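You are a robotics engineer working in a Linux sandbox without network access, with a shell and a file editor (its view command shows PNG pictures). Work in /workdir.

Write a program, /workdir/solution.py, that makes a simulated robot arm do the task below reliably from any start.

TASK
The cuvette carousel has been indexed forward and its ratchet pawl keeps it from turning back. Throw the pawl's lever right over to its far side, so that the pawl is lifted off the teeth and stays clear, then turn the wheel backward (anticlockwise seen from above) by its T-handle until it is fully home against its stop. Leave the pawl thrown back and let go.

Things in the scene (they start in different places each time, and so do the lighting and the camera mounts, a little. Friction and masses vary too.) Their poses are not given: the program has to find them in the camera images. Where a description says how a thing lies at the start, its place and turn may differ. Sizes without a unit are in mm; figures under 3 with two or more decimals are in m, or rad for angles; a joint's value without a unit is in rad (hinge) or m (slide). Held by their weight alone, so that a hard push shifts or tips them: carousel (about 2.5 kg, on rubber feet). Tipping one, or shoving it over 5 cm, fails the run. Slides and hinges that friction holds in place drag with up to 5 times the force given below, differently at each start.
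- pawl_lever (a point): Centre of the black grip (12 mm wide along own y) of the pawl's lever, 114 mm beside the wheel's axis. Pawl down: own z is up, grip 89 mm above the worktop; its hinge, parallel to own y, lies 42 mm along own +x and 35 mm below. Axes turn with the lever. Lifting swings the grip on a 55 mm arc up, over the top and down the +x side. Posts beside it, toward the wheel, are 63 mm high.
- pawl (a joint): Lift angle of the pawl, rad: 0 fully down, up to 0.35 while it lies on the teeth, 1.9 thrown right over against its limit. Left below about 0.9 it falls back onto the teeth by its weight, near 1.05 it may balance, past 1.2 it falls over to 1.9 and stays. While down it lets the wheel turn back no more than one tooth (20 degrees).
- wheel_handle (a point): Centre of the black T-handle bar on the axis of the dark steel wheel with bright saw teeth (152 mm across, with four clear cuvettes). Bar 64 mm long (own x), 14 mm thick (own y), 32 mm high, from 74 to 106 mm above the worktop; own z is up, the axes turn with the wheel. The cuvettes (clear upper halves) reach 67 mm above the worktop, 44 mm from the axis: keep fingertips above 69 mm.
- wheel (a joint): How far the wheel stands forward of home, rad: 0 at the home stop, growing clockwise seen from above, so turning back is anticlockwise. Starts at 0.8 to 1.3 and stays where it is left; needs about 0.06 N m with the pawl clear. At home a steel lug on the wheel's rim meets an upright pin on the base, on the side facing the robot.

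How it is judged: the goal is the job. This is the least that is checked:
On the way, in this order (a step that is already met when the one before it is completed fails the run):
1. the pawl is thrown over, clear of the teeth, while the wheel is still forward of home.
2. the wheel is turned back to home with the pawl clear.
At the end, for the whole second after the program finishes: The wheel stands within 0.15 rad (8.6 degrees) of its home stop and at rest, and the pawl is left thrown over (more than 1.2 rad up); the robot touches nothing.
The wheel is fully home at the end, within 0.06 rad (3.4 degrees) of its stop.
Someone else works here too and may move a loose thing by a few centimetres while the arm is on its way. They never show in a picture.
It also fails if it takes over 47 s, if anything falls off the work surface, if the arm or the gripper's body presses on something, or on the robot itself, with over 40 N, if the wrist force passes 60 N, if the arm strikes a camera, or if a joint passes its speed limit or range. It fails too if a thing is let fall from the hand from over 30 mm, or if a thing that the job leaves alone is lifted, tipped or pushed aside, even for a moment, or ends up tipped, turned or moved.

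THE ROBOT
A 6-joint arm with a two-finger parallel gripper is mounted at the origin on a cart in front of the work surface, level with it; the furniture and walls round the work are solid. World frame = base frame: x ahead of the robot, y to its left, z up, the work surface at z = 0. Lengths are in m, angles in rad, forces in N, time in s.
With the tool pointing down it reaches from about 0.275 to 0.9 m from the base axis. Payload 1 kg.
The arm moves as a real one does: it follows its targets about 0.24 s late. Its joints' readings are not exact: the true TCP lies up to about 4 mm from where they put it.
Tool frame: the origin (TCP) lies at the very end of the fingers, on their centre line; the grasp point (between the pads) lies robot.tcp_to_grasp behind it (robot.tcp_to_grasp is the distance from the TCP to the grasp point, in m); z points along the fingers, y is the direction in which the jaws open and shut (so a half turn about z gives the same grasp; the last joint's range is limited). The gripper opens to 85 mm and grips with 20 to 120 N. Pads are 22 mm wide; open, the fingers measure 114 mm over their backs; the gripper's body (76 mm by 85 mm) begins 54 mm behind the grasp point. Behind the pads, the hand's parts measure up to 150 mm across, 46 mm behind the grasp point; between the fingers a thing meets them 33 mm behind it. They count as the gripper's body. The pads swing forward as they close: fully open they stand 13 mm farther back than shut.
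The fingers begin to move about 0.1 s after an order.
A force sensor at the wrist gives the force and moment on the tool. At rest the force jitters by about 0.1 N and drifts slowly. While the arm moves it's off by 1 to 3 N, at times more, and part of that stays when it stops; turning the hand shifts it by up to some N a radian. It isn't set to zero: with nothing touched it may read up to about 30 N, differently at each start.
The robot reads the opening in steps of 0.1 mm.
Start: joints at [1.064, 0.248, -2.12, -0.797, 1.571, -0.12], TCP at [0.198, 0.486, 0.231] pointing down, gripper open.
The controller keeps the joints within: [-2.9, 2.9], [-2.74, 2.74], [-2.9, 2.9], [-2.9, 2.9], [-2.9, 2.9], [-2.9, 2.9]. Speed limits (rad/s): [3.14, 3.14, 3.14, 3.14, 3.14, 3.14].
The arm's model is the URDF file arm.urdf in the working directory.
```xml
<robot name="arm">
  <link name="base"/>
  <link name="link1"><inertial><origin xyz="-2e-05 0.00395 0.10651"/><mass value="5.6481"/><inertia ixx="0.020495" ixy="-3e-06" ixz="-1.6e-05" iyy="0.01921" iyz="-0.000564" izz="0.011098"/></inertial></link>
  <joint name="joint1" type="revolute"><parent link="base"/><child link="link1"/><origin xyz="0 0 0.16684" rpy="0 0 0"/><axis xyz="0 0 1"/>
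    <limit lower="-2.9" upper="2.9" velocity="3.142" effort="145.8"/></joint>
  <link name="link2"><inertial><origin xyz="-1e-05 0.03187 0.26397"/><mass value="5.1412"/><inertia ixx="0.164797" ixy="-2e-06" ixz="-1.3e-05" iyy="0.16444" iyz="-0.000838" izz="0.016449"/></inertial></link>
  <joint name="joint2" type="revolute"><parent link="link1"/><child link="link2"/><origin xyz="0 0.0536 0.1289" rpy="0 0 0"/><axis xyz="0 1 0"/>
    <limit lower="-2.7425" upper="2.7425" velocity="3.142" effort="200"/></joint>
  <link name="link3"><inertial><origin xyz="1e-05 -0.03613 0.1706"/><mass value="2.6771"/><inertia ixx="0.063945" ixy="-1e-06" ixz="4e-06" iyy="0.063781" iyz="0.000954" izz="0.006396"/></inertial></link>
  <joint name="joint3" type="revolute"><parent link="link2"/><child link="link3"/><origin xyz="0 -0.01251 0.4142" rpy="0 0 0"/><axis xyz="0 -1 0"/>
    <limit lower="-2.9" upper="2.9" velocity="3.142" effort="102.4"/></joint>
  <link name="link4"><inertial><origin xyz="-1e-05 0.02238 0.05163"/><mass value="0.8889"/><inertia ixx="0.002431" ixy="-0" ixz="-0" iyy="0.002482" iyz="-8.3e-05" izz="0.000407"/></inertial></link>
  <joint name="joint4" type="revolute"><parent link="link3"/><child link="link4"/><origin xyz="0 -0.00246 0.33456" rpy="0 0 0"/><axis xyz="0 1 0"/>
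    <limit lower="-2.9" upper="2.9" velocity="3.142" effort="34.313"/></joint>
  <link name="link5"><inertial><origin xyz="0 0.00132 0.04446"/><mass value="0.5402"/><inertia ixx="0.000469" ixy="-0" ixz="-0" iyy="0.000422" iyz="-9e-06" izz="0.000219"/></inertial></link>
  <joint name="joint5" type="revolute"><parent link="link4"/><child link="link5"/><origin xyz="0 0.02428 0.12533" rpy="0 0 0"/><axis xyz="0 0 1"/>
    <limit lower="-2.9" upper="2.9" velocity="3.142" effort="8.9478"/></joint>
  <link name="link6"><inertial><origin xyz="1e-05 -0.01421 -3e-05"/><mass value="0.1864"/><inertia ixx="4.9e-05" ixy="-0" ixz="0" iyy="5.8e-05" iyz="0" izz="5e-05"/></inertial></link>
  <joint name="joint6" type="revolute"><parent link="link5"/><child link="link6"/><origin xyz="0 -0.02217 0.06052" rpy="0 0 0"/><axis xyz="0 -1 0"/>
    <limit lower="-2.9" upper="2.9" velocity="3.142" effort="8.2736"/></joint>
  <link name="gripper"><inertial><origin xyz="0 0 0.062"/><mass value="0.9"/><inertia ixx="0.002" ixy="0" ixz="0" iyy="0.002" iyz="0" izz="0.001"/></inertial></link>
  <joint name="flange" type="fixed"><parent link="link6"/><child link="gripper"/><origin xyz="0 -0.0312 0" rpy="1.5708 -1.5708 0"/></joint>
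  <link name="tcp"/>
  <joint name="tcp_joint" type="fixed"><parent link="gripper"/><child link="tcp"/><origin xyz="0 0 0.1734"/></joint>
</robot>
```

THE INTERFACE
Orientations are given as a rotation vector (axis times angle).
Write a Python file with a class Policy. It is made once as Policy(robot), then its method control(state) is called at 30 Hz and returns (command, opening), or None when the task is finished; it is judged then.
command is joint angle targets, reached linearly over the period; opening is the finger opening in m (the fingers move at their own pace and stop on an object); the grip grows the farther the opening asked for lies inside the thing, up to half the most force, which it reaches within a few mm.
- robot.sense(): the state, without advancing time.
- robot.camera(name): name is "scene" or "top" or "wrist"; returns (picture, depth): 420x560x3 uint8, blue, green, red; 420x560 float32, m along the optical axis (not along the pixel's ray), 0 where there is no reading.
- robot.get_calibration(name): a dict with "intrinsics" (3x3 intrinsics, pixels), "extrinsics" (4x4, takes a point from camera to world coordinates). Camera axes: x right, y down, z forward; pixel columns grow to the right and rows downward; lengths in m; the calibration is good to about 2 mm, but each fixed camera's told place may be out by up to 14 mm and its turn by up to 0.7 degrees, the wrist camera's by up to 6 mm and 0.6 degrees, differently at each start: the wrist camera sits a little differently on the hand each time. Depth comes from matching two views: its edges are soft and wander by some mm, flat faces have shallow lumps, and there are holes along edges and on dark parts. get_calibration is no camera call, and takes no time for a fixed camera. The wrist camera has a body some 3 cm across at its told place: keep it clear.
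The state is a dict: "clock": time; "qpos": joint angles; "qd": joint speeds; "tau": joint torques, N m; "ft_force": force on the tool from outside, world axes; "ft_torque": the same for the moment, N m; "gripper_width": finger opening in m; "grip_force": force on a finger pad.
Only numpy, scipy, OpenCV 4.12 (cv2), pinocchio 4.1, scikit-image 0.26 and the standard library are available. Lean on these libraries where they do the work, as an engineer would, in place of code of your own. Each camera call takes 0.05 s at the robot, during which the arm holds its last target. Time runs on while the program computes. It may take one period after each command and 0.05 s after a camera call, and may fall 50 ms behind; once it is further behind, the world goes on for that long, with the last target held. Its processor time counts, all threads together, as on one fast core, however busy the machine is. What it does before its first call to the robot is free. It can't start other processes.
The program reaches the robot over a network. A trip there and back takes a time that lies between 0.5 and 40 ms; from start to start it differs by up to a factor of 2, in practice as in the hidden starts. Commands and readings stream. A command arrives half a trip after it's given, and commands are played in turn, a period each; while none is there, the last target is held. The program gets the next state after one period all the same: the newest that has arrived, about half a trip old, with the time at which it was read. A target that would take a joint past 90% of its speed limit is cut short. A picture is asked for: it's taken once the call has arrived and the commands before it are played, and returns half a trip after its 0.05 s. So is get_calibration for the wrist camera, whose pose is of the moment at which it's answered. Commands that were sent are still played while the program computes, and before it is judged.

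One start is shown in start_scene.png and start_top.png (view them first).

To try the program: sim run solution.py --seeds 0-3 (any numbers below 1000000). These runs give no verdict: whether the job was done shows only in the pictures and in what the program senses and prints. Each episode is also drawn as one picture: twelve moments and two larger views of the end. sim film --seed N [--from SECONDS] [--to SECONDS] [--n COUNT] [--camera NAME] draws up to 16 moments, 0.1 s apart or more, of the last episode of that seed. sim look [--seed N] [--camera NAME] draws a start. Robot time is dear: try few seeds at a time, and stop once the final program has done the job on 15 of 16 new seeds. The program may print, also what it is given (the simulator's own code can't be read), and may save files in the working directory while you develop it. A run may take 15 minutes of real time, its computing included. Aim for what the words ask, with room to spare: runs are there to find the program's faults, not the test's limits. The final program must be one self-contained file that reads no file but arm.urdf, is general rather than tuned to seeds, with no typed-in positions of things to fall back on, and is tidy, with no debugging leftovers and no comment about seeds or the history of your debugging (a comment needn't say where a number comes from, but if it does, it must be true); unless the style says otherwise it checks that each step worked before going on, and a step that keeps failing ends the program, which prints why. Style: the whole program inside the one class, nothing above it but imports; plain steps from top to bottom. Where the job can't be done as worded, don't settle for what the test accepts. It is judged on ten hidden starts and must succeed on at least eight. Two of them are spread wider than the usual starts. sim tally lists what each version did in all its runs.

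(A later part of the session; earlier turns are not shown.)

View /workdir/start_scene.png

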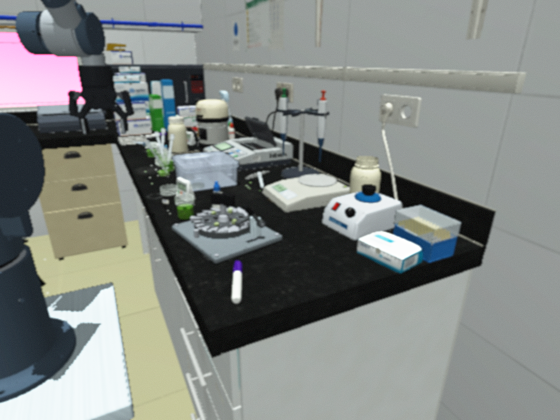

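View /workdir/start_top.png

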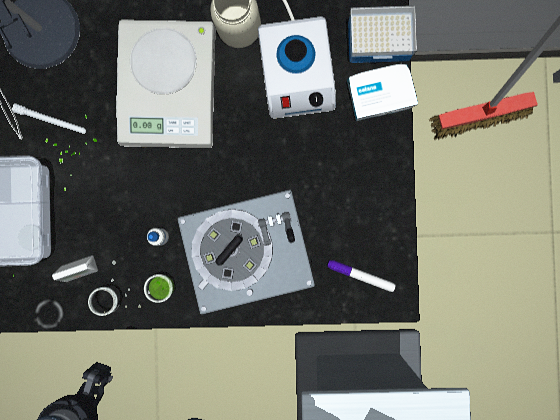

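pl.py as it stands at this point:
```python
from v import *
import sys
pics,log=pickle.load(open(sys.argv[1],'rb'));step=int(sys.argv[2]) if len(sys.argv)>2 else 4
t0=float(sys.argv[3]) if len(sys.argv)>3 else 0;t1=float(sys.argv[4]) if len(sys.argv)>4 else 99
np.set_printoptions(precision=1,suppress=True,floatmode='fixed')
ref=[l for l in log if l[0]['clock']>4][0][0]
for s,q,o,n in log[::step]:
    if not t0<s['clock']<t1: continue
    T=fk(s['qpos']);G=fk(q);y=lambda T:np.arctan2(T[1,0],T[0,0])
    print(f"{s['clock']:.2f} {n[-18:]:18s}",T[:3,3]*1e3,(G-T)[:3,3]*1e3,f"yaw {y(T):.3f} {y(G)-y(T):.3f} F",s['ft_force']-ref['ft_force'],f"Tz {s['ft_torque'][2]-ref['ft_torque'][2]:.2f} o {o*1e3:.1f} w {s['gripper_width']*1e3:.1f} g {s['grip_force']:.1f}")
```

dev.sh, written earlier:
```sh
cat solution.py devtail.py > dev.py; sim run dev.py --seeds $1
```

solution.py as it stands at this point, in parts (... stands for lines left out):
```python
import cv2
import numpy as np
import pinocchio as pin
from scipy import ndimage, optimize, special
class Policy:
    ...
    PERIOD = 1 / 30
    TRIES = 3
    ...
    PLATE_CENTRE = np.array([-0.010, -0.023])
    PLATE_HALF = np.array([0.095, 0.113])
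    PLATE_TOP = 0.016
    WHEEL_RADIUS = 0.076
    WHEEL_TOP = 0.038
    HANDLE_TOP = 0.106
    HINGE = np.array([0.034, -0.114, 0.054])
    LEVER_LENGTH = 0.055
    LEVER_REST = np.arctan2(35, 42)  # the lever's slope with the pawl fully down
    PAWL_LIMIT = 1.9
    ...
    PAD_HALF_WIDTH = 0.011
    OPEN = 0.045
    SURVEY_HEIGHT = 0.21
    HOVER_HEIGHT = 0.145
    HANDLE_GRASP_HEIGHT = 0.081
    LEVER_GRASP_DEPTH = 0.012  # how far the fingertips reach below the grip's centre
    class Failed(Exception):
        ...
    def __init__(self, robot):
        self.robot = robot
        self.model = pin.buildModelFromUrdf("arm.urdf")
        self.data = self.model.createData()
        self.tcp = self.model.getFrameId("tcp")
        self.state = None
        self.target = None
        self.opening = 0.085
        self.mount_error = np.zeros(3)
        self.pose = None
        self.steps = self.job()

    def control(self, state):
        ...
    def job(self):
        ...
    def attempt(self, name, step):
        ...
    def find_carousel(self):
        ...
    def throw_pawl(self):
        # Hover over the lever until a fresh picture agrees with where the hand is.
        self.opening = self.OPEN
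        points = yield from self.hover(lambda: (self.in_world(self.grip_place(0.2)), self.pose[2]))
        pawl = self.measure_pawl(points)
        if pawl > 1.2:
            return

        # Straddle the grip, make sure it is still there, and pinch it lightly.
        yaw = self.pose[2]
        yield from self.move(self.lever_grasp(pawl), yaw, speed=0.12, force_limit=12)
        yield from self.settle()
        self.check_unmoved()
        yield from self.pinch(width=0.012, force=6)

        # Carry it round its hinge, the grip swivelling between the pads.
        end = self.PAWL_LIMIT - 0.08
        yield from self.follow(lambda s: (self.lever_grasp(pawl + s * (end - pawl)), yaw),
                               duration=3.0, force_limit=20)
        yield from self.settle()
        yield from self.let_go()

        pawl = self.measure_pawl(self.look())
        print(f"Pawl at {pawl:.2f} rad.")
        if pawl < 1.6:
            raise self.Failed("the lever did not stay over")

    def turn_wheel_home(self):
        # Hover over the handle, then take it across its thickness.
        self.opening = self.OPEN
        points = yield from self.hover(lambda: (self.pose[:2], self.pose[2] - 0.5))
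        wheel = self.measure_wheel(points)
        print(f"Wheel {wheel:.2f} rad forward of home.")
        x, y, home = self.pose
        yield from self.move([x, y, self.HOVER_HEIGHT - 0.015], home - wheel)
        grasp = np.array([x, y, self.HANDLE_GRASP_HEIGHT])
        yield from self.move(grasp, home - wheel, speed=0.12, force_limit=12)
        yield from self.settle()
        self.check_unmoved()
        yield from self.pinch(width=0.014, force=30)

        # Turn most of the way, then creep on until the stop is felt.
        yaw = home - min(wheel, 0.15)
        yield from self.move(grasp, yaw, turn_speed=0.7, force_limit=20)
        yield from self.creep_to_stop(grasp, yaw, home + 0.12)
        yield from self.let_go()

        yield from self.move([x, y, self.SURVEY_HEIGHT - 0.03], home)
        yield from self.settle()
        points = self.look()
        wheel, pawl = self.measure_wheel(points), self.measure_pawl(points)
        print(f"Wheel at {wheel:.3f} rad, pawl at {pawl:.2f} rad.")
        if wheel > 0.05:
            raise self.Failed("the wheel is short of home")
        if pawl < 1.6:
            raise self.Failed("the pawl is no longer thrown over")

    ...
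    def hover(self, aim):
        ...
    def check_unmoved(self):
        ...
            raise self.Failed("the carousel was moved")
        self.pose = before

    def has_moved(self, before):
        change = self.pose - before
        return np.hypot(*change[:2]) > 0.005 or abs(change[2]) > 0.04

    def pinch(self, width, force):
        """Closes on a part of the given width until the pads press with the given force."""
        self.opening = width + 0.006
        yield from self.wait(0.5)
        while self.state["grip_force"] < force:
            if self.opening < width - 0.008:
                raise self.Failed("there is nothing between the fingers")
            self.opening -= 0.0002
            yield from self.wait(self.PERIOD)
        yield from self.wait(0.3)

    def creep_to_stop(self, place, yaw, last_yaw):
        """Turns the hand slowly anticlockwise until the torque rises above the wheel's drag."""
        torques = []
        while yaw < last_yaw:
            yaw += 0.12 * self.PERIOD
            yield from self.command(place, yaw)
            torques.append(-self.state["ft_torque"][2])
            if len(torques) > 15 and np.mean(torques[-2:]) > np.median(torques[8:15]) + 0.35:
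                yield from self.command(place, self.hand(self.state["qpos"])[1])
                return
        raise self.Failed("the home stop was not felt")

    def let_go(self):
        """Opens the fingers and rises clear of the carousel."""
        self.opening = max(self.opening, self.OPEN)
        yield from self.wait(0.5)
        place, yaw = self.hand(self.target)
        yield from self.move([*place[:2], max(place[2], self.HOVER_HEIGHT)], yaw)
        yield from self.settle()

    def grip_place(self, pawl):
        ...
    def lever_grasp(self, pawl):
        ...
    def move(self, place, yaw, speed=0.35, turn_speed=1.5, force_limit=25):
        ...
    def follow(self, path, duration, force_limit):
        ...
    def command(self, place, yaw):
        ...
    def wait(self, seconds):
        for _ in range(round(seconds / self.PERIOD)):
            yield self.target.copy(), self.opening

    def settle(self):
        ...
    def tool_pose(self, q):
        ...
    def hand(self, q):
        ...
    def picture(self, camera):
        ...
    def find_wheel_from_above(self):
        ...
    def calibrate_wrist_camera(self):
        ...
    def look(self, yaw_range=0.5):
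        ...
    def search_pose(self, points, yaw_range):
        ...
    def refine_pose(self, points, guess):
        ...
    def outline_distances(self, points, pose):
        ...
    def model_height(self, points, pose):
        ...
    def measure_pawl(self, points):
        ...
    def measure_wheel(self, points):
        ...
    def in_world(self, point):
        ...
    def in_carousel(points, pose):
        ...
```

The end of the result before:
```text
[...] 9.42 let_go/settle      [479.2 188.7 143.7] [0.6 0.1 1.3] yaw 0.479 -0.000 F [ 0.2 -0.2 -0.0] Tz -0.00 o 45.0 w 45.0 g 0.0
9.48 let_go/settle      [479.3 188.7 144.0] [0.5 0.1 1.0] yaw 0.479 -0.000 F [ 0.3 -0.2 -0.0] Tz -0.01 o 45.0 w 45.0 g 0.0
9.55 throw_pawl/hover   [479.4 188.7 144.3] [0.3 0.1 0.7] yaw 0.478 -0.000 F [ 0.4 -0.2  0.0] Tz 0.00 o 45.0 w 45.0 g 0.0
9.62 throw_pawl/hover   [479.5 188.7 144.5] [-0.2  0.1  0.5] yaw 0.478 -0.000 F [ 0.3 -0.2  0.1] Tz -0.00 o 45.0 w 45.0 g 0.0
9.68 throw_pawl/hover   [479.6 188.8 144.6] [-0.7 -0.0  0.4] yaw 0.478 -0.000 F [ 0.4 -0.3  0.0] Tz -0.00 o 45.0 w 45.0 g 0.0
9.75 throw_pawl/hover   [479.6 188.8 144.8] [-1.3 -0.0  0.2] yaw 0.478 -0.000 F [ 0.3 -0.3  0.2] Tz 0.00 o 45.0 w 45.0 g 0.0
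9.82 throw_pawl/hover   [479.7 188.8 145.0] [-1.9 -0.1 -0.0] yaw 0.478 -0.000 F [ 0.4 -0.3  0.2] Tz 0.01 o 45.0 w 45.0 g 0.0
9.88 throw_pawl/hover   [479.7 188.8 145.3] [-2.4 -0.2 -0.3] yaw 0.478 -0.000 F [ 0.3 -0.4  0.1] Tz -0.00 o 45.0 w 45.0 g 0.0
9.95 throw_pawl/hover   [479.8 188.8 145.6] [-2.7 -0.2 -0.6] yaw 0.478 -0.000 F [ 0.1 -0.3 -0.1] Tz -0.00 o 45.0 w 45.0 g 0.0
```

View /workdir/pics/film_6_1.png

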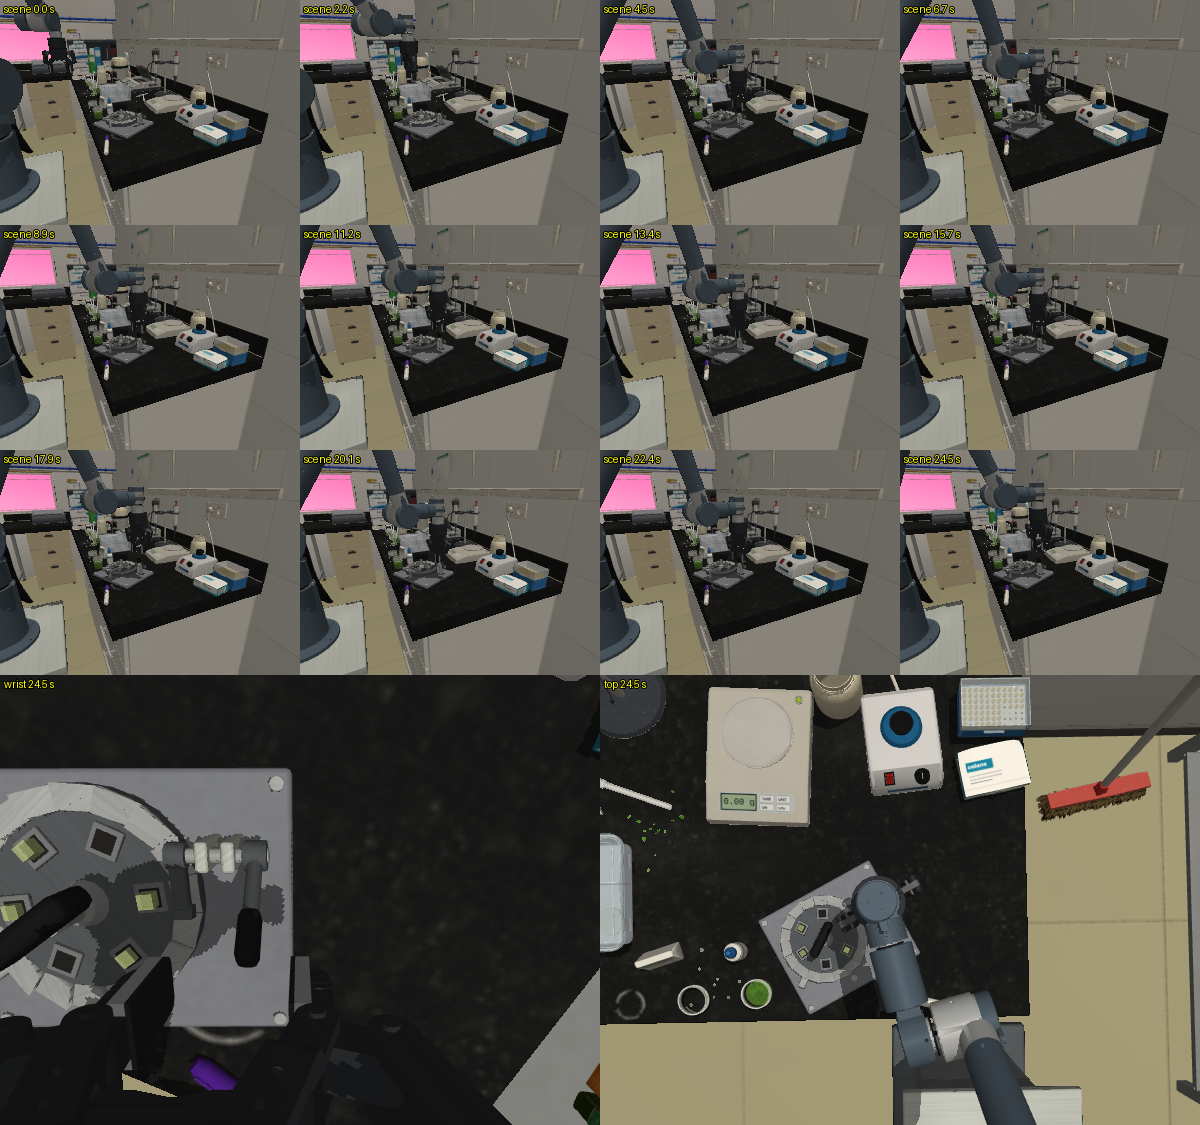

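```bash
cd /workdir; python - <<'E'
s=open('solution.py').read()
a=s.index("        # Straddle the grip");b=s.index("        pawl = self.measure_pawl(self.look())")
s=s[:a]+'''        # Straddle the grip, make sure it is still there, and pinch it.
        yaw = self.pose[2]
        yield from self.move(self.lever_grasp(pawl), yaw, speed=0.12, force_limit=12)
        yield from self.settle()
        self.check_unmoved()
        yield from self.pinch(width=0.012, squeeze=0.001)

        # Ease the pinch so that the grip can swivel between the pads, and carry it round its hinge.
        self.pad_force = 3.0
        yield from self.wait(0.6)
        end = self.PAWL_LIMIT - 0.05
        yield from self.follow(lambda s: (self.lever_grasp(pawl + s * (end - pawl)), yaw),
                               duration=3.0, force_limit=20)
        yield from self.settle()
        yield from self.let_go()

'''+s[b:]
s=s.replace('''        x, y, home = self.pose
        yield from self.move([x, y, self.HOVER_HEIGHT - 0.015], home - wheel)
        grasp = np.array([x, y, self.HANDLE_GRASP_HEIGHT])
        yield from self.move(grasp, home - wheel, speed=0.12, force_limit=12)
''','''        home = self.pose[2]
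        yield from self.move([*self.pose[:2], self.HOVER_HEIGHT - 0.015], home - wheel)
        yield from self.move([*self.pose[:2], self.HANDLE_GRASP_HEIGHT], home - wheel,
                             speed=0.12, force_limit=12)
''').replace('''self.pinch(width=0.014, force=30)
''','''self.pinch(width=0.014, squeeze=0.003)
''').replace('''        yaw = home - min(wheel, 0.15)
''','''        grasp = [*self.pose[:2], self.HANDLE_GRASP_HEIGHT]
        yaw = home - min(wheel, 0.15)
''').replace("self.move([x, y, self.SURVEY_HEIGHT - 0.03], home)","self.move([*self.pose[:2], self.SURVEY_HEIGHT - 0.03], home)")
a=s.index("    def pinch(");b=s.index("    def creep_to_stop")
s=s[:a]+'''    def pinch(self, width, squeeze):
        """Closes on a part of the carousel and corrects its place by how far the arm gives way."""
        before, _ = self.hand(self.state["qpos"])
        self.opening = width + 0.006
        yield from self.wait(0.25)
        for self.opening in np.linspace(self.opening, width - squeeze, 12):
            yield from self.wait(self.PERIOD)
        yield from self.wait(0.3)
        if self.state["grip_force"] < 5 or abs(self.state["gripper_width"] - width) > 0.003:
            raise self.Failed("the fingers did not close on the part")
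        _, yaw = self.hand(self.target)
        place, _ = self.hand(self.target)
        across = np.array([-np.sin(yaw), np.cos(yaw), 0])
        shift = across * (across @ (self.hand(self.state["qpos"])[0] - place))
        self.pose = self.pose + shift
        yield from self.command(place + shift, yaw)

'''+s[b:]
s=s.replace('''        before, _ = self.hand(self.state["qpos"])
''','').replace('''        _, yaw = self.hand(self.target)
        place, _ = self.hand(self.target)
''','''        place, yaw = self.hand(self.target)
''')
s=s.replace('''        self.opening = max(self.opening, self.OPEN)
''','''        self.pad_force = None
        self.opening = max(self.opening, self.OPEN)
''')
s=s.replace('''        self.mount_error = np.zeros(3)
''','''        self.pad_force = None  # when set, the opening is trimmed to hold this force on the pads
        self.mount_error = np.zeros(3)
''')
s=s.replace('''        for _ in range(round(seconds / self.PERIOD)):
            yield self''','''        for _ in range(round(seconds / self.PERIOD)):
            if self.pad_force is not None:
                self.opening += 4e-6 * (self.state["grip_force"] - self.pad_force)
            yield self''')
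open('solution.py','w').write(s)
E
bash dev.sh 1;  python pl.py data/r_0.45004.pkl 3 5.2 30
```

```text
seed 1: ran (23.76 s, 1.02 s of it while the program computed)
  peaks (forces smoothed over 0.04 s; joint_speed as a share of its limit): {'wrist_N': 12.88, 'joint_speed': 0.45}
  printed:
      look 1.88 [0.4253 0.2901 0.4737]
      look 3.55 [0.425  0.29   0.4782]
      look 4.97 [0.425  0.2898 0.4832]
      look 11.72 [0.4249 0.29   0.4802]
    Pawl at 1.89 rad.
      look 13.19 [0.425  0.2902 0.4785]
    Wheel 0.95 rad forward of home.
      look 15.07 [0.4263 0.2899 0.4716]
      look 22.27 [0.4246 0.2896 0.4812]
    Wheel at 0.001 rad, pawl at 1.88 rad.
    Done: the wheel is home and the pawl is thrown over.
    data/r_0.45004.pkl [-0.00279434 -0.00392879  0.        ]
seed 1 drawn, picture: /workdir/pics/film_7_1.png
1 run
5.28 throw_pawl/pinch   [478.8 189.0  86.4] [-0.3  0.4 -0.2] yaw 0.477 0.001 F [ 0.3 -0.2  0.1] Tz 0.00 o 18.0 w 45.0 g 0.0
5.38 throw_pawl/pinch   [478.8 189.0  86.3] [-0.2  0.4 -0.1] yaw 0.477 0.001 F [ 0.3 -0.3  0.3] Tz -0.00 o 18.0 w 37.8 g 0.0
5.48 throw_pawl/pinch   [478.7 189.0  86.2] [-0.2  0.4 -0.0] yaw 0.477 0.001 F [ 0.4 -0.2  0.1] Tz 0.00 o 18.0 w 23.0 g 0.0
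5.58 throw_pawl/pinch   [478.7 189.0  86.2] [-0.2  0.4 -0.0] yaw 0.477 0.001 F [ 0.3 -0.2  0.3] Tz -0.01 o 16.1 w 18.0 g 0.0
5.68 throw_pawl/pinch   [478.7 189.0  86.2] [-0.2  0.4 -0.0] yaw 0.477 0.001 F [ 0.3 -0.3  0.2] Tz -0.01 o 14.2 w 16.8 g 0.0
5.78 throw_pawl/pinch   [478.7 189.1  86.2] [-0.1  0.2 -0.0] yaw 0.478 0.001 F [ 0.4 -0.3  0.2] Tz -0.00 o 12.3 w 15.0 g 0.0
5.88 throw_pawl/pinch   [478.8 188.8  86.2] [-0.3  0.6 -0.1] yaw 0.478 0.001 F [ 1.0 -1.2 -0.3] Tz -0.01 o 11.0 w 13.1 g 0.7
5.98 throw_pawl/pinch   [479.0 188.4  86.3] [-0.5  1.0 -0.1] yaw 0.477 0.001 F [ 1.7 -2.4 -0.3] Tz -0.02 o 11.0 w 11.6 g 22.3
6.08 throw_pawl/pinch   [479.0 188.4  86.3] [-0.5  1.0 -0.1] yaw 0.477 0.001 F [ 1.6 -2.5  0.2] Tz -0.01 o 11.0 w 11.4 g 23.1
6.18 throw_pawl/pinch   [479.0 188.4  86.3] [ 0.0  0.0 -0.1] yaw 0.477 0.001 F [ 1.5 -2.5  0.2] Tz -0.01 o 11.0 w 11.4 g 23.1
6.28 throw_pawl/wait    [479.0 188.4  86.3] [ 0.0 -0.0 -0.1] yaw 0.478 0.001 F [ 1.7 -2.7 -0.1] Tz -0.01 o 11.2 w 11.4 g 23.1
6.38 throw_pawl/wait    [479.0 188.4  86.3] [ 0.0 -0.0 -0.1] yaw 0.478 -0.000 F [ 1.6 -2.6 -0.1] Tz -0.04 o 11.5 w 11.4 g 23.1
6.48 throw_pawl/wait    [479.0 188.4  86.3] [ 0.0 -0.0 -0.1] yaw 0.479 -0.001 F [ 1.8 -2.7 -0.1] Tz -0.05 o 11.7 w 11.6 g 23.0
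6.58 throw_pawl/wait    [479.0 188.4  86.3] [ 0.0 -0.0 -0.1] yaw 0.479 -0.001 F [ 2.0 -3.1 -0.3] Tz -0.06 o 11.9 w 11.7 g 14.2
6.68 throw_pawl/wait    [479.0 188.4  86.3] [ 0.0 -0.0 -0.1] yaw 0.479 -0.001 F [ 2.2 -3.4 -0.6] Tz -0.05 o 12.0 w 11.9 g 6.4
6.78 throw_pawl/wait    [479.0 188.5  86.3] [ 0.0 -0.1 -0.1] yaw 0.480 -0.001 F [ 2.4 -3.8 -0.6] Tz -0.04 o 12.0 w 12.0 g 3.0
6.88 throw_pawl/follow  [479.0 188.5  86.3] [ 0.2 -0.0  0.0] yaw 0.480 -0.001 F [ 2.4 -4.1 -0.3] Tz -0.03 o 12.0 w 12.0 g 2.5
6.98 throw_pawl/follow  [479.0 188.5  86.3] [0.7 0.2 0.5] yaw 0.480 -0.001 F [ 2.4 -4.5 -0.3] Tz -0.03 o 12.0 w 12.0 g 2.6
7.08 throw_pawl/follow  [479.1 188.5  86.3] [1.6 0.7 1.1] yaw 0.479 -0.001 F [ 2.2 -4.5  0.1] Tz -0.03 o 12.0 w 12.0 g 2.5
7.18 throw_pawl/follow  [479.1 188.5  86.3] [2.8 1.3 2.0] yaw 0.479 -0.001 F [ 2.0 -4.6  0.0] Tz -0.03 o 12.0 w 12.0 g 2.5
7.28 throw_pawl/follow  [479.1 188.5  86.2] [4.4 2.2 3.2] yaw 0.479 -0.001 F [ 0.1 -5.5  3.3] Tz -0.04 o 11.9 w 12.0 g 2.7
7.38 throw_pawl/follow  [479.7 188.8  86.2] [5.7 2.9 4.5] yaw 0.479 -0.001 F [-1.5 -5.6  4.8] Tz -0.05 o 11.9 w 12.0 g 2.8
7.48 throw_pawl/follow  [480.6 189.3  86.4] [7.1 3.6 5.6] yaw 0.478 -0.000 F [-1.7 -5.1  4.0] Tz -0.04 o 11.9 w 12.0 g 2.9
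7.58 throw_pawl/follow  [482.0 190.0  87.1] [8.4 4.3 6.2] yaw 0.478 0.001 F [-1.9 -4.4  3.2] Tz -0.05 o 11.9 w 12.0 g 3.0
7.68 throw_pawl/follow  [484.5 191.3  88.6] [8.9 4.6 5.9] yaw 0.477 0.002 F [-0.9 -3.4  0.8] Tz -0.05 o 11.9 w 12.0 g 3.1
7.78 throw_pawl/follow  [487.5 192.9  90.5] [9.2 4.7 5.0] yaw 0.477 0.002 F [-0.0 -2.9 -0.9] Tz -0.05 o 11.9 w 12.0 g 3.0
7.88 throw_pawl/follow  [490.8 194.6  92.3] [9.6 4.8 4.0] yaw 0.477 0.001 F [ 0.7 -2.5 -2.0] Tz -0.05 o 11.9 w 12.0 g 2.8
7.98 throw_pawl/follow  [494.3 196.4  94.0] [9.9 5.0 2.9] yaw 0.478 0.001 F [ 0.6 -2.6 -1.2] Tz -0.04 o 11.9 w 12.0 g 2.4
8.08 throw_pawl/follow  [497.9 198.3  95.4] [10.3  5.2  1.6] yaw 0.478 0.000 F [ 0.8 -2.3 -2.2] Tz -0.03 o 11.9 w 12.0 g 2.0
8.18 throw_pawl/follow  [501.7 200.3  97.1] [10.5  5.3 -0.3] yaw 0.478 -0.000 F [ 1.3 -2.3 -3.6] Tz -0.02 o 11.9 w 12.0 g 1.9
8.28 throw_pawl/follow  [506.2 202.6  98.6] [10.1  5.1 -2.4] yaw 0.478 -0.000 F [ 0.1 -2.0 -0.9] Tz -0.03 o 11.9 w 12.0 g 2.1
8.38 throw_pawl/follow  [510.6 204.9  98.9] [ 9.7  4.9 -3.6] yaw 0.479 -0.000 F [ 0.0 -2.0  1.7] Tz -0.02 o 11.9 w 12.0 g 2.5
8.48 throw_pawl/follow  [514.9 207.1  98.4] [ 9.3  4.7 -4.5] yaw 0.479 -0.000 F [ 0.4 -1.4  2.6] Tz -0.02 o 11.9 w 12.0 g 2.8
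8.58 throw_pawl/follow  [518.9 209.2  97.5] [ 9.0  4.5 -5.2] yaw 0.479 -0.000 F [ 0.5 -1.0  3.7] Tz -0.02 o 11.9 w 12.0 g 3.0
8.68 throw_pawl/follow  [522.6 211.2  96.0] [ 8.7  4.4 -5.6] yaw 0.479 -0.000 F [ 0.8 -0.9  4.1] Tz -0.02 o 11.9 w 12.0 g 3.1
8.78 throw_pawl/follow  [526.2 213.0  94.2] [ 8.3  4.2 -5.9] yaw 0.478 -0.000 F [ 1.3 -0.6  4.4] Tz -0.02 o 11.9 w 12.0 g 3.2
8.88 throw_pawl/follow  [529.5 214.7  92.2] [ 7.9  3.9 -6.1] yaw 0.478 -0.000 F [ 1.1 -0.8  4.5] Tz -0.02 o 11.9 w 12.0 g 3.2
8.98 throw_pawl/follow  [532.6 216.3  90.0] [ 7.3  3.6 -6.2] yaw 0.478 -0.000 F [ 1.4 -0.3  4.3] Tz -0.02 o 11.9 w 12.0 g 3.2
9.08 throw_pawl/follow  [535.4 217.8  87.6] [ 6.6  3.2 -6.0] yaw 0.478 -0.000 F [ 1.8 -0.4  4.1] Tz -0.03 o 11.9 w 12.0 g 3.3
9.18 throw_pawl/follow  [537.9 219.2  85.3] [ 5.9  2.8 -5.8] yaw 0.478 -0.000 F [1.9 0.1 4.0] Tz -0.03 o 11.9 w 12.0 g 3.3
9.28 throw_pawl/follow  [540.2 220.3  83.0] [ 5.1  2.4 -5.4] yaw 0.478 -0.000 F [2.0 0.4 3.7] Tz -0.02 o 11.9 w 12.0 g 3.3
9.38 throw_pawl/follow  [542.2 221.4  80.8] [ 4.4  2.0 -4.8] yaw 0.478 -0.000 F [1.5 0.2 3.5] Tz -0.02 o 11.9 w 12.0 g 3.3
9.48 throw_pawl/follow  [543.8 222.2  78.8] [ 3.6  1.6 -4.1] yaw 0.478 -0.000 F [2.2 0.6 3.5] Tz -0.03 o 11.9 w 12.0 g 3.4
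9.58 throw_pawl/follow  [545.1 222.9  76.9] [ 3.0  1.3 -3.2] yaw 0.478 -0.000 F [2.4 1.0 4.0] Tz -0.03 o 11.9 w 12.0 g 3.4
9.68 throw_pawl/follow  [546.1 223.4  75.4] [ 2.3  0.9 -2.3] yaw 0.478 -0.000 F [3.0 0.7 3.9] Tz -0.03 o 11.9 w 12.0 g 3.5
9.78 throw_pawl/follow  [546.8 223.8  74.1] [ 1.7  0.6 -1.2] yaw 0.478 -0.000 F [2.6 0.7 3.7] Tz -0.03 o 11.9 w 12.0 g 3.5
9.88 throw_pawl/settle  [547.4 224.1  73.3] [ 1.2  0.3 -0.4] yaw 0.478 -0.000 F [2.3 0.7 3.3] Tz -0.03 o 11.9 w 12.0 g 3.5
9.98 throw_pawl/settle  [547.7 224.2  72.8] [0.8 0.2 0.1] yaw 0.478 -0.000 F [2.1 0.9 2.9] Tz -0.04 o 11.9 w 12.0 g 3.5
10.08 throw_pawl/settle  [547.8 224.3  72.6] [0.7 0.1 0.3] yaw 0.478 -0.000 F [2.0 0.7 2.8] Tz -0.03 o 11.9 w 12.0 g 3.4
10.18 throw_pawl/let_go  [547.9 224.3  72.5] [0.6 0.1 0.4] yaw 0.478 -0.000 F [1.6 0.8 2.6] Tz -0.02 o 45.0 w 12.0 g 3.1
10.28 throw_pawl/let_go  [546.8 223.6  71.4] [1.7 0.8 1.6] yaw 0.478 -0.000 F [ 0.1 -0.9 -0.4] Tz 0.00 o 45.0 w 19.1 g 0.0
10.38 throw_pawl/let_go  [547.3 223.8  71.7] [1.2 0.6 1.2] yaw 0.478 -0.000 F [ 0.6 -0.4  0.7] Tz 0.00 o 45.0 w 34.0 g 0.0
10.48 throw_pawl/let_go  [547.1 223.7  71.4] [1.4 0.7 1.5] yaw 0.478 -0.000 F [ 0.3 -0.5 -0.0] Tz 0.00 o 45.0 w 44.9 g 0.0
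10.58 throw_pawl/let_go  [547.9 223.9  72.0] [0.6 0.5 1.0] yaw 0.478 -0.000 F [ 0.5 -0.3  0.1] Tz 0.00 o 45.0 w 45.0 g 0.0
10.68 throw_pawl/let_go  [548.0 224.0  72.0] [0.5 0.4 7.8] yaw 0.478 -0.000 F [ 0.3 -0.4  0.1] Tz -0.00 o 45.0 w 45.0 g 0.0
10.78 throw_pawl/let_go  [548.1 224.0  72.1] [ 0.4  0.4 25.7] yaw 0.478 -0.000 F [ 0.5 -0.0 -0.3] Tz -0.00 o 45.0 w 45.0 g 0.0
10.88 throw_pawl/let_go  [547.8 223.8  76.1] [ 0.7  0.6 44.0] yaw 0.478 0.000 F [ 0.2 -0.5 -1.2] Tz -0.00 o 45.0 w 45.0 g 0.0
10.98 throw_pawl/let_go  [548.3 224.1  89.2] [ 0.2  0.4 48.9] yaw 0.478 0.000 F [ 0.4 -0.7  0.0] Tz -0.00 o 45.0 w 45.0 g 0.0
11.08 throw_pawl/let_go  [549.4 224.4 107.4] [-0.9  0.0 37.6] yaw 0.478 -0.000 F [-0.8 -0.6  1.1] Tz 0.00 o 45.0 w 45.0 g 0.0
11.18 throw_pawl/let_go  [550.2 224.7 125.2] [-1.7 -0.2 19.8] yaw 0.478 -0.000 F [ 0.1 -0.2  1.0] Tz -0.01 o 45.0 w 45.0 g 0.0
11.28 throw_pawl/let_go  [550.4 224.7 136.9] [-1.8 -0.3  8.1] yaw 0.478 -0.000 F [0.5 0.0 1.1] Tz -0.00 o 45.0 w 45.0 g 0.0
11.38 throw_pawl/let_go  [549.1 224.3 141.0] [-0.6  0.1  4.0] yaw 0.478 -0.000 F [ 0.4 -0.3  0.4] Tz 0.00 o 45.0 w 45.0 g 0.0
11.48 throw_pawl/let_go  [548.5 224.2 142.7] [0.0 0.3 2.3] yaw 0.478 -0.000 F [ 0.4 -0.4  0.1] Tz -0.01 o 45.0 w 45.0 g 0.0
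11.58 throw_pawl/let_go  [548.4 224.2 143.6] [0.1 0.2 1.4] yaw 0.478 -0.000 F [ 0.5 -0.3  0.1] Tz -0.01 o 45.0 w 45.0 g 0.0
11.68 throw_pawl/let_go  [548.4 224.2 144.1] [0.2 0.2 0.9] yaw 0.478 0.000 F [ 0.3 -0.6 -0.1] Tz -0.00 o 45.0 w 45.0 g 0.0
11.96 n_wheel_home/hover [548.5 224.3 144.8] [-7.4  4.0  0.2] yaw 0.478 -0.030 F [ 0.4 -0.5  0.0] Tz -0.01 o 45.0 w 45.0 g 0.0
12.06 n_wheel_home/hover [548.4 224.6 145.1] [-27.8  14.7  -0.1] yaw 0.474 -0.108 F [ 0.7 -0.8 -0.3] Tz -0.01 o 45.0 w 45.0 g 0.0
12.16 n_wheel_home/hover [543.7 227.6 145.8] [-51.9  26.9  -0.8] yaw 0.448 -0.198 F [ 1.5 -0.7 -0.1] Tz -0.01 o 45.0 w 45.0 g 0.0
12.26 n_wheel_home/hover [529.5 235.1 145.4] [-67.6  35.2  -0.4] yaw 0.391 -0.261 F [1.1 0.2 0.0] Tz -0.01 o 45.0 w 45.0 g 0.0
12.36 n_wheel_home/hover [508.0 247.5 145.7] [-70.0  35.6  -0.7] yaw 0.304 -0.271 F [ 0.9 -0.8 -0.1] Tz -0.00 o 45.0 w 45.0 g 0.0
12.46 n_wheel_home/hover [482.3 261.8 145.8] [-56.6  27.8  -0.8] yaw 0.204 -0.221 F [-0.2  0.2  0.7] Tz 0.00 o 45.0 w 45.0 g 0.0
12.56 n_wheel_home/hover [458.3 274.8 146.0] [-33.4  15.2  -1.0] yaw 0.113 -0.132 F [-0.5  0.2  0.7] Tz 0.01 o 45.0 w 45.0 g 0.0
12.66 n_wheel_home/hover [441.4 283.5 146.1] [-16.5   6.5  -1.1] yaw 0.049 -0.068 F [-1.2  0.1  0.8] Tz 0.01 o 45.0 w 45.0 g 0.0
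12.76 n_wheel_home/hover [432.8 287.7 146.2] [-7.9  2.3 -1.2] yaw 0.013 -0.033 F [-1.4 -0.1  0.9] Tz 0.01 o 45.0 w 45.0 g 0.0
12.86 n_wheel_home/hover [429.0 289.4 146.2] [-4.0  0.5 -1.2] yaw -0.005 -0.015 F [-0.5  0.1  0.1] Tz 0.01 o 45.0 w 45.0 g 0.0
12.96 n_wheel_home/hover [426.9 289.8 145.7] [-2.0  0.2 -0.7] yaw -0.014 -0.006 F [-0.3  0.1  0.3] Tz 0.02 o 45.0 w 45.0 g 0.0
13.06 n_wheel_home/hover [426.0 289.9 145.4] [-1.1  0.1 -0.4] yaw -0.017 -0.002 F [-0.5 -0.1  0.2] Tz 0.02 o 45.0 w 45.0 g 0.0
13.16 n_wheel_home/hover [425.5 289.9 145.2] [-0.6  0.1 -0.2] yaw -0.019 -0.001 F [-0.5 -0.2  0.2] Tz 0.01 o 45.0 w 45.0 g 0.0
13.50 rn_wheel_home/move [425.0 290.0 145.0] [-0.1 -0.0 -1.4] yaw -0.020 -0.043 F [-0.4 -0.1  0.2] Tz 0.02 o 45.0 w 45.0 g 0.0
13.60 rn_wheel_home/move [425.0 290.0 145.1] [-0.1  0.0 -5.2] yaw -0.025 -0.152 F [-0.4 -0.3  0.0] Tz 0.02 o 45.0 w 45.0 g 0.0
13.70 rn_wheel_home/move [425.4 290.3 145.5] [ -0.4  -0.2 -10.3] yaw -0.060 -0.258 F [-0.6 -0.3 -0.4] Tz 0.02 o 45.0 w 45.0 g 0.0
13.80 rn_wheel_home/move [425.9 290.6 144.1] [ -1.0  -0.4 -12.7] yaw -0.137 -0.295 F [-0.3 -0.8  0.1] Tz 0.03 o 45.0 w 45.0 g 0.0
13.90 rn_wheel_home/move [425.7 290.6 140.4] [ -0.8  -0.4 -10.4] yaw -0.241 -0.234 F [-0.3 -0.1  0.2] Tz 0.04 o 45.0 w 45.0 g 0.0
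14.00 rn_wheel_home/move [425.6 290.5 136.7] [-0.7 -0.3 -9.7] yaw -0.342 -0.133 F [-0.8 -0.1 -0.0] Tz 0.05 o 45.0 w 45.0 g 0.0
14.10 rn_wheel_home/move [425.7 290.6 134.2] [ -0.7  -0.4 -15.3] yaw -0.410 -0.066 F [-1.0  0.5  0.3] Tz 0.07 o 45.0 w 45.0 g 0.0
14.20 rn_wheel_home/move [426.1 290.9 131.4] [ -1.2  -0.7 -23.9] yaw -0.445 -0.030 F [-0.6  0.3  1.1] Tz 0.07 o 45.0 w 45.0 g 0.0
14.30 rn_wheel_home/move [426.1 290.9 124.8] [ -1.2  -0.7 -29.1] yaw -0.462 -0.013 F [-0.9  0.3  0.6] Tz 0.07 o 45.0 w 45.0 g 0.0
14.40 rn_wheel_home/move [425.6 290.6 114.5] [ -0.7  -0.4 -28.4] yaw -0.470 -0.006 F [-0.9  0.6  0.6] Tz 0.08 o 45.0 w 45.0 g 0.0
14.50 rn_wheel_home/move [425.4 290.5 103.7] [ -0.5  -0.3 -22.3] yaw -0.473 -0.002 F [-1.3  1.2 -0.8] Tz 0.08 o 45.0 w 45.0 g 0.0
14.60 _wheel_home/settle [425.2 290.4  93.8] [ -0.3  -0.2 -12.8] yaw -0.475 -0.001 F [-0.6  0.8 -0.5] Tz 0.08 o 45.0 w 45.0 g 0.0
14.70 _wheel_home/settle [424.9 290.2  86.8] [ 0.0 -0.0 -5.8] yaw -0.475 -0.000 F [-0.6  0.4 -0.4] Tz 0.08 o 45.0 w 45.0 g 0.0
14.80 _wheel_home/settle [425.1 290.3  83.7] [-0.1 -0.1 -2.7] yaw -0.475 -0.000 F [-0.8  0.4 -0.1] Tz 0.09 o 45.0 w 45.0 g 0.0
14.90 _wheel_home/settle [425.2 290.4  82.5] [-0.3 -0.2 -1.5] yaw -0.475 -0.000 F [-0.9  0.4  0.0] Tz 0.08 o 45.0 w 45.0 g 0.0
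15.00 _wheel_home/settle [425.2 290.4  81.9] [-0.3 -0.2 -0.9] yaw -0.475 -0.000 F [-0.9  0.3  0.2] Tz 0.08 o 45.0 w 45.0 g 0.0
15.28 n_wheel_home/pinch [425.1 290.3  81.3] [-0.1 -0.1 -0.3] yaw -0.475 0.000 F [-1.1  0.5  0.0] Tz 0.07 o 20.0 w 45.0 g 0.0
15.38 n_wheel_home/pinch [425.0 290.3  81.2] [-0.1 -0.1 -0.2] yaw -0.475 0.000 F [-0.9  0.3  0.0] Tz 0.08 o 20.0 w 42.6 g 0.0
15.47 n_wheel_home/pinch [425.0 290.3  81.1] [-0.0 -0.1 -0.1] yaw -0.475 0.000 F [-0.9  0.3  0.0] Tz 0.08 o 20.0 w 27.9 g 0.0
15.57 n_wheel_home/pinch [425.0 290.3  81.0] [ 0.0 -0.1 -0.0] yaw -0.475 -0.000 F [-0.9  0.3  0.1] Tz 0.08 o 18.4 w 20.0 g 0.0
15.68 n_wheel_home/pinch [425.0 290.3  81.0] [ 0.0 -0.1 -0.0] yaw -0.475 0.000 F [-1.0  0.3  0.1] Tz 0.08 o 15.9 w 19.4 g 0.0
15.78 n_wheel_home/pinch [424.9 290.3  81.0] [ 0.0 -0.1 -0.0] yaw -0.475 0.000 F [-0.9  0.4 -0.0] Tz 0.08 o 13.5 w 16.9 g 0.0
15.88 n_wheel_home/pinch [424.8 289.7  80.9] [0.2 0.5 0.1] yaw -0.476 0.000 F [-2.1 -1.3  0.8] Tz 0.07 o 11.0 w 14.4 g 0.6
15.97 n_wheel_home/pinch [424.8 289.6  81.0] [ 0.2  0.6 -0.0] yaw -0.477 0.001 F [-4.1 -2.4  5.0] Tz -0.05 o 11.0 w 13.0 g 54.8
16.07 n_wheel_home/pinch [424.8 289.6  81.0] [ 0.2  0.6 -0.0] yaw -0.477 0.001 F [-4.7 -2.6  6.0] Tz -0.05 o 11.0 w 13.0 g 59.1
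16.18 n_wheel_home/pinch [424.8 289.6  81.0] [ 0.2  0.6 -0.0] yaw -0.477 0.001 F [-4.8 -2.7  6.0] Tz -0.05 o 11.0 w 13.0 g 59.1
16.27 rn_wheel_home/move [424.8 289.6  81.0] [-0.1  0.0 -0.0] yaw -0.477 0.004 F [-4.7 -2.7  6.0] Tz -0.05 o 11.0 w 13.0 g 59.1
16.38 rn_wheel_home/move [424.8 289.6  81.0] [-0.1  0.1 -0.0] yaw -0.477 0.018 F [-4.0 -2.2  5.4] Tz -0.05 o 11.0 w 13.0 g 59.0
16.48 rn_wheel_home/move [424.8 289.6  81.0] [-0.1  0.1 -0.0] yaw -0.473 0.041 F [-3.3 -1.7  4.2] Tz -0.06 o 11.0 w 13.0 g 58.9
16.57 rn_wheel_home/move [424.8 289.6  81.1] [-0.1  0.1 -0.1] yaw -0.463 0.067 F [-2.9 -1.6  4.2] Tz -0.06 o 11.0 w 13.0 g 58.9
16.68 rn_wheel_home/move [424.8 289.5  81.0] [-0.1  0.1 -0.0] yaw -0.443 0.093 F [-3.1 -1.9  4.5] Tz -0.07 o 11.0 w 13.0 g 58.9
16.77 rn_wheel_home/move [424.7 289.5  81.0] [-0.1  0.1 -0.0] yaw -0.413 0.119 F [-3.0 -2.2  4.6] Tz -0.07 o 11.0 w 13.0 g 58.9
16.88 rn_wheel_home/move [424.7 289.4  81.0] [-0.0  0.2 -0.0] yaw -0.374 0.141 F [-3.3 -2.3  4.8] Tz -0.08 o 11.0 w 13.0 g 59.0
16.98 rn_wheel_home/move [424.7 289.4  81.1] [-0.0  0.2 -0.0] yaw -0.326 0.160 F [-3.7 -3.0  5.8] Tz -0.09 o 11.0 w 13.0 g 59.0
17.07 rn_wheel_home/move [424.7 289.3  81.0] [-0.0  0.3 -0.0] yaw -0.270 0.173 F [-3.8 -3.3  5.6] Tz -0.10 o 11.0 w 13.0 g 59.1
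17.18 rn_wheel_home/move [424.7 289.2  81.0] [ 0.0  0.4 -0.0] yaw -0.209 0.182 F [-3.6 -3.3  6.3] Tz -0.11 o 11.0 w 13.0 g 59.2
17.27 rn_wheel_home/move [424.7 289.1  81.0] [ 0.0  0.5 -0.0] yaw -0.143 0.185 F [-4.2 -4.6  6.8] Tz -0.12 o 11.0 w 13.0 g 59.3
17.38 rn_wheel_home/move [424.7 289.1  81.0] [ 0.0  0.6 -0.0] yaw -0.075 0.182 F [-4.4 -5.2  6.9] Tz -0.13 o 11.0 w 13.0 g 59.3
17.48 rn_wheel_home/move [424.6 289.0  81.0] [ 0.0  0.7 -0.0] yaw -0.008 0.174 F [-4.0 -5.3  7.9] Tz -0.13 o 11.0 w 13.0 g 59.4
17.57 rn_wheel_home/move [424.7 288.9  81.0] [ 0.0  0.8 -0.0] yaw 0.058 0.161 F [-4.6 -5.6  8.2] Tz -0.14 o 11.0 w 13.0 g 59.4
17.68 rn_wheel_home/move [424.7 288.8  81.0] [ 0.0  0.8 -0.0] yaw 0.120 0.142 F [-4.6 -6.2  8.5] Tz -0.14 o 11.0 w 13.0 g 59.5
17.77 rn_wheel_home/move [424.7 288.7  81.0] [ 0.0  0.9 -0.0] yaw 0.176 0.120 F [-4.7 -6.5  8.9] Tz -0.14 o 11.0 w 13.0 g 59.5
17.88 rn_wheel_home/move [424.7 288.7  81.0] [-0.0  1.0 -0.0] yaw 0.224 0.093 F [-4.1 -6.7  9.3] Tz -0.14 o 11.0 w 13.0 g 59.5
17.98 rn_wheel_home/move [424.7 288.6  81.0] [-0.0  1.0 -0.0] yaw 0.264 0.064 F [-4.4 -6.9  9.2] Tz -0.14 o 11.0 w 13.0 g 59.6
18.07 home/creep_to_stop [424.7 288.6  81.0] [-0.0  1.1 -0.0] yaw 0.293 0.044 F [-4.1 -6.8  9.6] Tz -0.14 o 11.0 w 13.0 g 59.6
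18.18 home/creep_to_stop [424.7 288.6  81.0] [-0.0  1.1 -0.0] yaw 0.312 0.037 F [-4.2 -7.4  9.5] Tz -0.15 o 11.0 w 13.0 g 59.6
18.27 home/creep_to_stop [424.7 288.5  81.0] [-0.1  1.1 -0.0] yaw 0.326 0.034 F [-4.0 -7.3  9.4] Tz -0.15 o 11.0 w 13.0 g 59.6
18.38 home/creep_to_stop [424.7 288.5  81.0] [-0.0  1.1  0.0] yaw 0.339 0.033 F [-4.1 -7.6  9.6] Tz -0.15 o 11.0 w 13.0 g 59.6
18.48 home/creep_to_stop [424.7 288.5  81.0] [-0.1  1.1 -0.0] yaw 0.351 0.033 F [-4.3 -7.5  9.7] Tz -0.14 o 11.0 w 13.0 g 59.6
18.57 home/creep_to_stop [424.7 288.5  81.0] [-0.1  1.2  0.0] yaw 0.364 0.033 F [-4.3 -7.5  9.4] Tz -0.15 o 11.0 w 13.0 g 59.6
18.68 home/creep_to_stop [424.8 288.5  81.0] [-0.1  1.2 -0.0] yaw 0.376 0.033 F [-4.0 -7.8  9.4] Tz -0.15 o 11.0 w 13.0 g 59.6
18.77 home/creep_to_stop [424.8 288.5  81.0] [-0.1  1.2 -0.0] yaw 0.388 0.033 F [-4.2 -7.6  9.5] Tz -0.15 o 11.0 w 13.0 g 59.6
18.88 home/creep_to_stop [424.8 288.4  81.0] [-0.1  1.2 -0.0] yaw 0.400 0.033 F [-4.1 -7.8  9.7] Tz -0.15 o 11.0 w 13.0 g 59.6
18.98 home/creep_to_stop [424.8 288.4  81.0] [-0.1  1.2 -0.0] yaw 0.412 0.033 F [-4.0 -7.7  9.6] Tz -0.15 o 11.0 w 13.0 g 59.6
19.07 home/creep_to_stop [424.8 288.4  81.0] [-0.1  1.2 -0.0] yaw 0.424 0.033 F [-4.0 -8.2  9.4] Tz -0.15 o 11.0 w 13.0 g 59.6
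19.18 home/creep_to_stop [424.8 288.4  81.0] [-0.1  1.3 -0.0] yaw 0.436 0.033 F [-4.2 -8.1  9.6] Tz -0.15 o 11.0 w 13.0 g 59.6
19.27 home/creep_to_stop [424.8 288.4  81.0] [-0.1  1.3 -0.0] yaw 0.448 0.033 F [-3.6 -8.1  9.5] Tz -0.15 o 11.0 w 13.0 g 59.6
19.38 home/creep_to_stop [424.8 288.4  81.0] [-0.1  1.3 -0.0] yaw 0.460 0.033 F [-3.8 -8.2  9.5] Tz -0.14 o 11.0 w 13.0 g 59.6
19.48 home/creep_to_stop [424.8 288.3  81.0] [-0.1  1.3 -0.0] yaw 0.472 0.033 F [-3.8 -8.2  9.5] Tz -0.15 o 11.0 w 13.0 g 59.6
19.57 home/creep_to_stop [424.8 288.3  81.0] [-0.1  1.3 -0.0] yaw 0.482 0.035 F [-3.8 -7.9  9.5] Tz -0.33 o 11.0 w 13.0 g 59.7
19.68 _wheel_home/let_go [424.8 288.3  81.0] [-0.1  1.3 -0.0] yaw 0.490 -0.003 F [-4.4 -7.8  9.8] Tz -0.72 o 45.0 w 13.0 g 60.3
19.77 _wheel_home/let_go [424.8 288.3  81.0] [-0.1  1.3 -0.0] yaw 0.494 -0.007 F [-4.3 -7.7  9.5] Tz -0.88 o 45.0 w 13.0 g 60.9
19.88 _wheel_home/let_go [423.6 290.0  80.4] [ 1.1 -0.3  0.6] yaw 0.499 -0.013 F [-0.6  0.2 -0.1] Tz -0.01 o 45.0 w 25.0 g 0.0
19.98 _wheel_home/let_go [423.9 289.8  80.5] [ 0.8 -0.2  0.5] yaw 0.494 -0.007 F [-0.4 -0.3  0.1] Tz -0.00 o 45.0 w 39.9 g 0.0
20.07 _wheel_home/let_go [424.3 289.6  80.7] [ 0.4 -0.0  0.3] yaw 0.490 -0.004 F [ 0.3 -0.8  0.3] Tz -0.00 o 45.0 w 45.0 g 0.0
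20.18 _wheel_home/let_go [424.1 289.6  80.5] [0.6 0.1 1.2] yaw 0.489 -0.002 F [ 0.3 -0.6  0.1] Tz -0.00 o 45.0 w 45.0 g 0.0
20.27 _wheel_home/let_go [424.0 289.8  80.5] [ 0.6 -0.1 11.1] yaw 0.488 -0.002 F [ 0.2 -0.2 -0.0] Tz -0.00 o 45.0 w 45.0 g 0.0
20.38 _wheel_home/let_go [424.0 289.8  80.9] [ 0.7 -0.1 28.7] yaw 0.488 -0.001 F [ 0.3 -0.3 -0.6] Tz -0.00 o 45.0 w 45.0 g 0.0
20.48 _wheel_home/let_go [423.2 289.3  86.8] [ 1.5  0.3 42.2] yaw 0.488 -0.001 F [ 0.6 -0.5 -1.1] Tz -0.00 o 45.0 w 45.0 g 0.0
20.57 _wheel_home/let_go [423.2 289.2  99.6] [ 1.5  0.4 42.6] yaw 0.488 -0.001 F [ 0.1 -1.0 -0.4] Tz -0.00 o 45.0 w 45.0 g 0.0
20.68 _wheel_home/let_go [424.0 289.7 116.1] [ 0.7 -0.1 28.9] yaw 0.488 -0.001 F [ 0.1 -0.5  0.5] Tz -0.01 o 45.0 w 45.0 g 0.0
20.77 _wheel_home/let_go [424.6 290.0 130.5] [ 0.1 -0.4 14.5] yaw 0.488 -0.001 F [ 0.4 -0.2  0.8] Tz 0.00 o 45.0 w 45.0 g 0.0
20.88 _wheel_home/let_go [424.3 289.9 138.4] [ 0.4 -0.3  6.6] yaw 0.488 -0.001 F [-0.3 -1.0  0.3] Tz -0.01 o 45.0 w 45.0 g 0.0
20.98 _wheel_home/let_go [424.0 289.7 141.6] [ 0.7 -0.1  3.4] yaw 0.488 -0.001 F [ 0.4 -0.3  0.2] Tz 0.00 o 45.0 w 45.0 g 0.0
21.07 _wheel_home/let_go [423.9 289.7 143.0] [ 0.7 -0.0  2.0] yaw 0.488 -0.001 F [ 0.2 -0.6  0.2] Tz -0.00 o 45.0 w 45.0 g 0.0
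21.18 _wheel_home/let_go [424.0 289.7 143.8] [ 0.6 -0.1  1.2] yaw 0.488 -0.001 F [ 0.5 -0.4 -0.2] Tz -0.00 o 45.0 w 45.0 g 0.0
21.27 rn_wheel_home/move [424.2 289.8 144.2] [ 0.5 -0.2  1.1] yaw 0.488 -0.001 F [ 0.5 -0.3 -0.0] Tz -0.01 o 45.0 w 45.0 g 0.0
21.38 rn_wheel_home/move [424.3 289.8 144.5] [ 0.4 -0.2  6.3] yaw 0.488 -0.002 F [ 0.4 -0.5 -0.0] Tz -0.00 o 45.0 w 45.0 g 0.0
21.48 rn_wheel_home/move [424.2 289.6 145.2] [ 0.5  0.1 15.5] yaw 0.487 -0.004 F [ 0.5 -0.3 -0.3] Tz -0.01 o 45.0 w 45.0 g 0.0
21.57 rn_wheel_home/move [424.1 289.4 148.7] [ 0.5  0.2 22.6] yaw 0.486 -0.005 F [-0.0 -0.7 -0.3] Tz 0.00 o 45.0 w 45.0 g 0.0
21.68 rn_wheel_home/move [424.5 289.6 156.1] [ 0.2  0.1 22.4] yaw 0.484 -0.005 F [ 0.4 -0.2 -0.0] Tz -0.00 o 45.0 w 45.0 g 0.0
21.77 _wheel_home/settle [425.0 289.8 165.3] [-0.3 -0.2 14.7] yaw 0.482 -0.004 F [ 0.7 -0.5  0.3] Tz -0.00 o 45.0 w 45.0 g 0.0
21.88 _wheel_home/settle [425.2 290.0 173.2] [-0.6 -0.3  6.8] yaw 0.480 -0.002 F [ 0.4 -0.8  0.7] Tz -0.00 o 45.0 w 45.0 g 0.0
21.98 _wheel_home/settle [425.0 289.8 177.1] [-0.3 -0.2  2.9] yaw 0.479 -0.001 F [ 0.1 -0.7  0.0] Tz -0.00 o 45.0 w 45.0 g 0.0
22.07 _wheel_home/settle [424.6 289.6 178.5] [0.1 0.0 1.5] yaw 0.479 -0.000 F [ 0.5 -0.4  0.1] Tz 0.01 o 45.0 w 45.0 g 0.0
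22.18 _wheel_home/settle [424.5 289.6 179.1] [0.2 0.1 0.9] yaw 0.479 -0.000 F [ 0.4 -0.3 -0.1] Tz -0.00 o 45.0 w 45.0 g 0.0
22.27                    [424.5 289.6 179.4] [0.2 0.1 0.6] yaw 0.479 -0.000 F [ 0.6 -0.5  0.1] Tz -0.00 o 45.0 w 45.0 g 0.0
```

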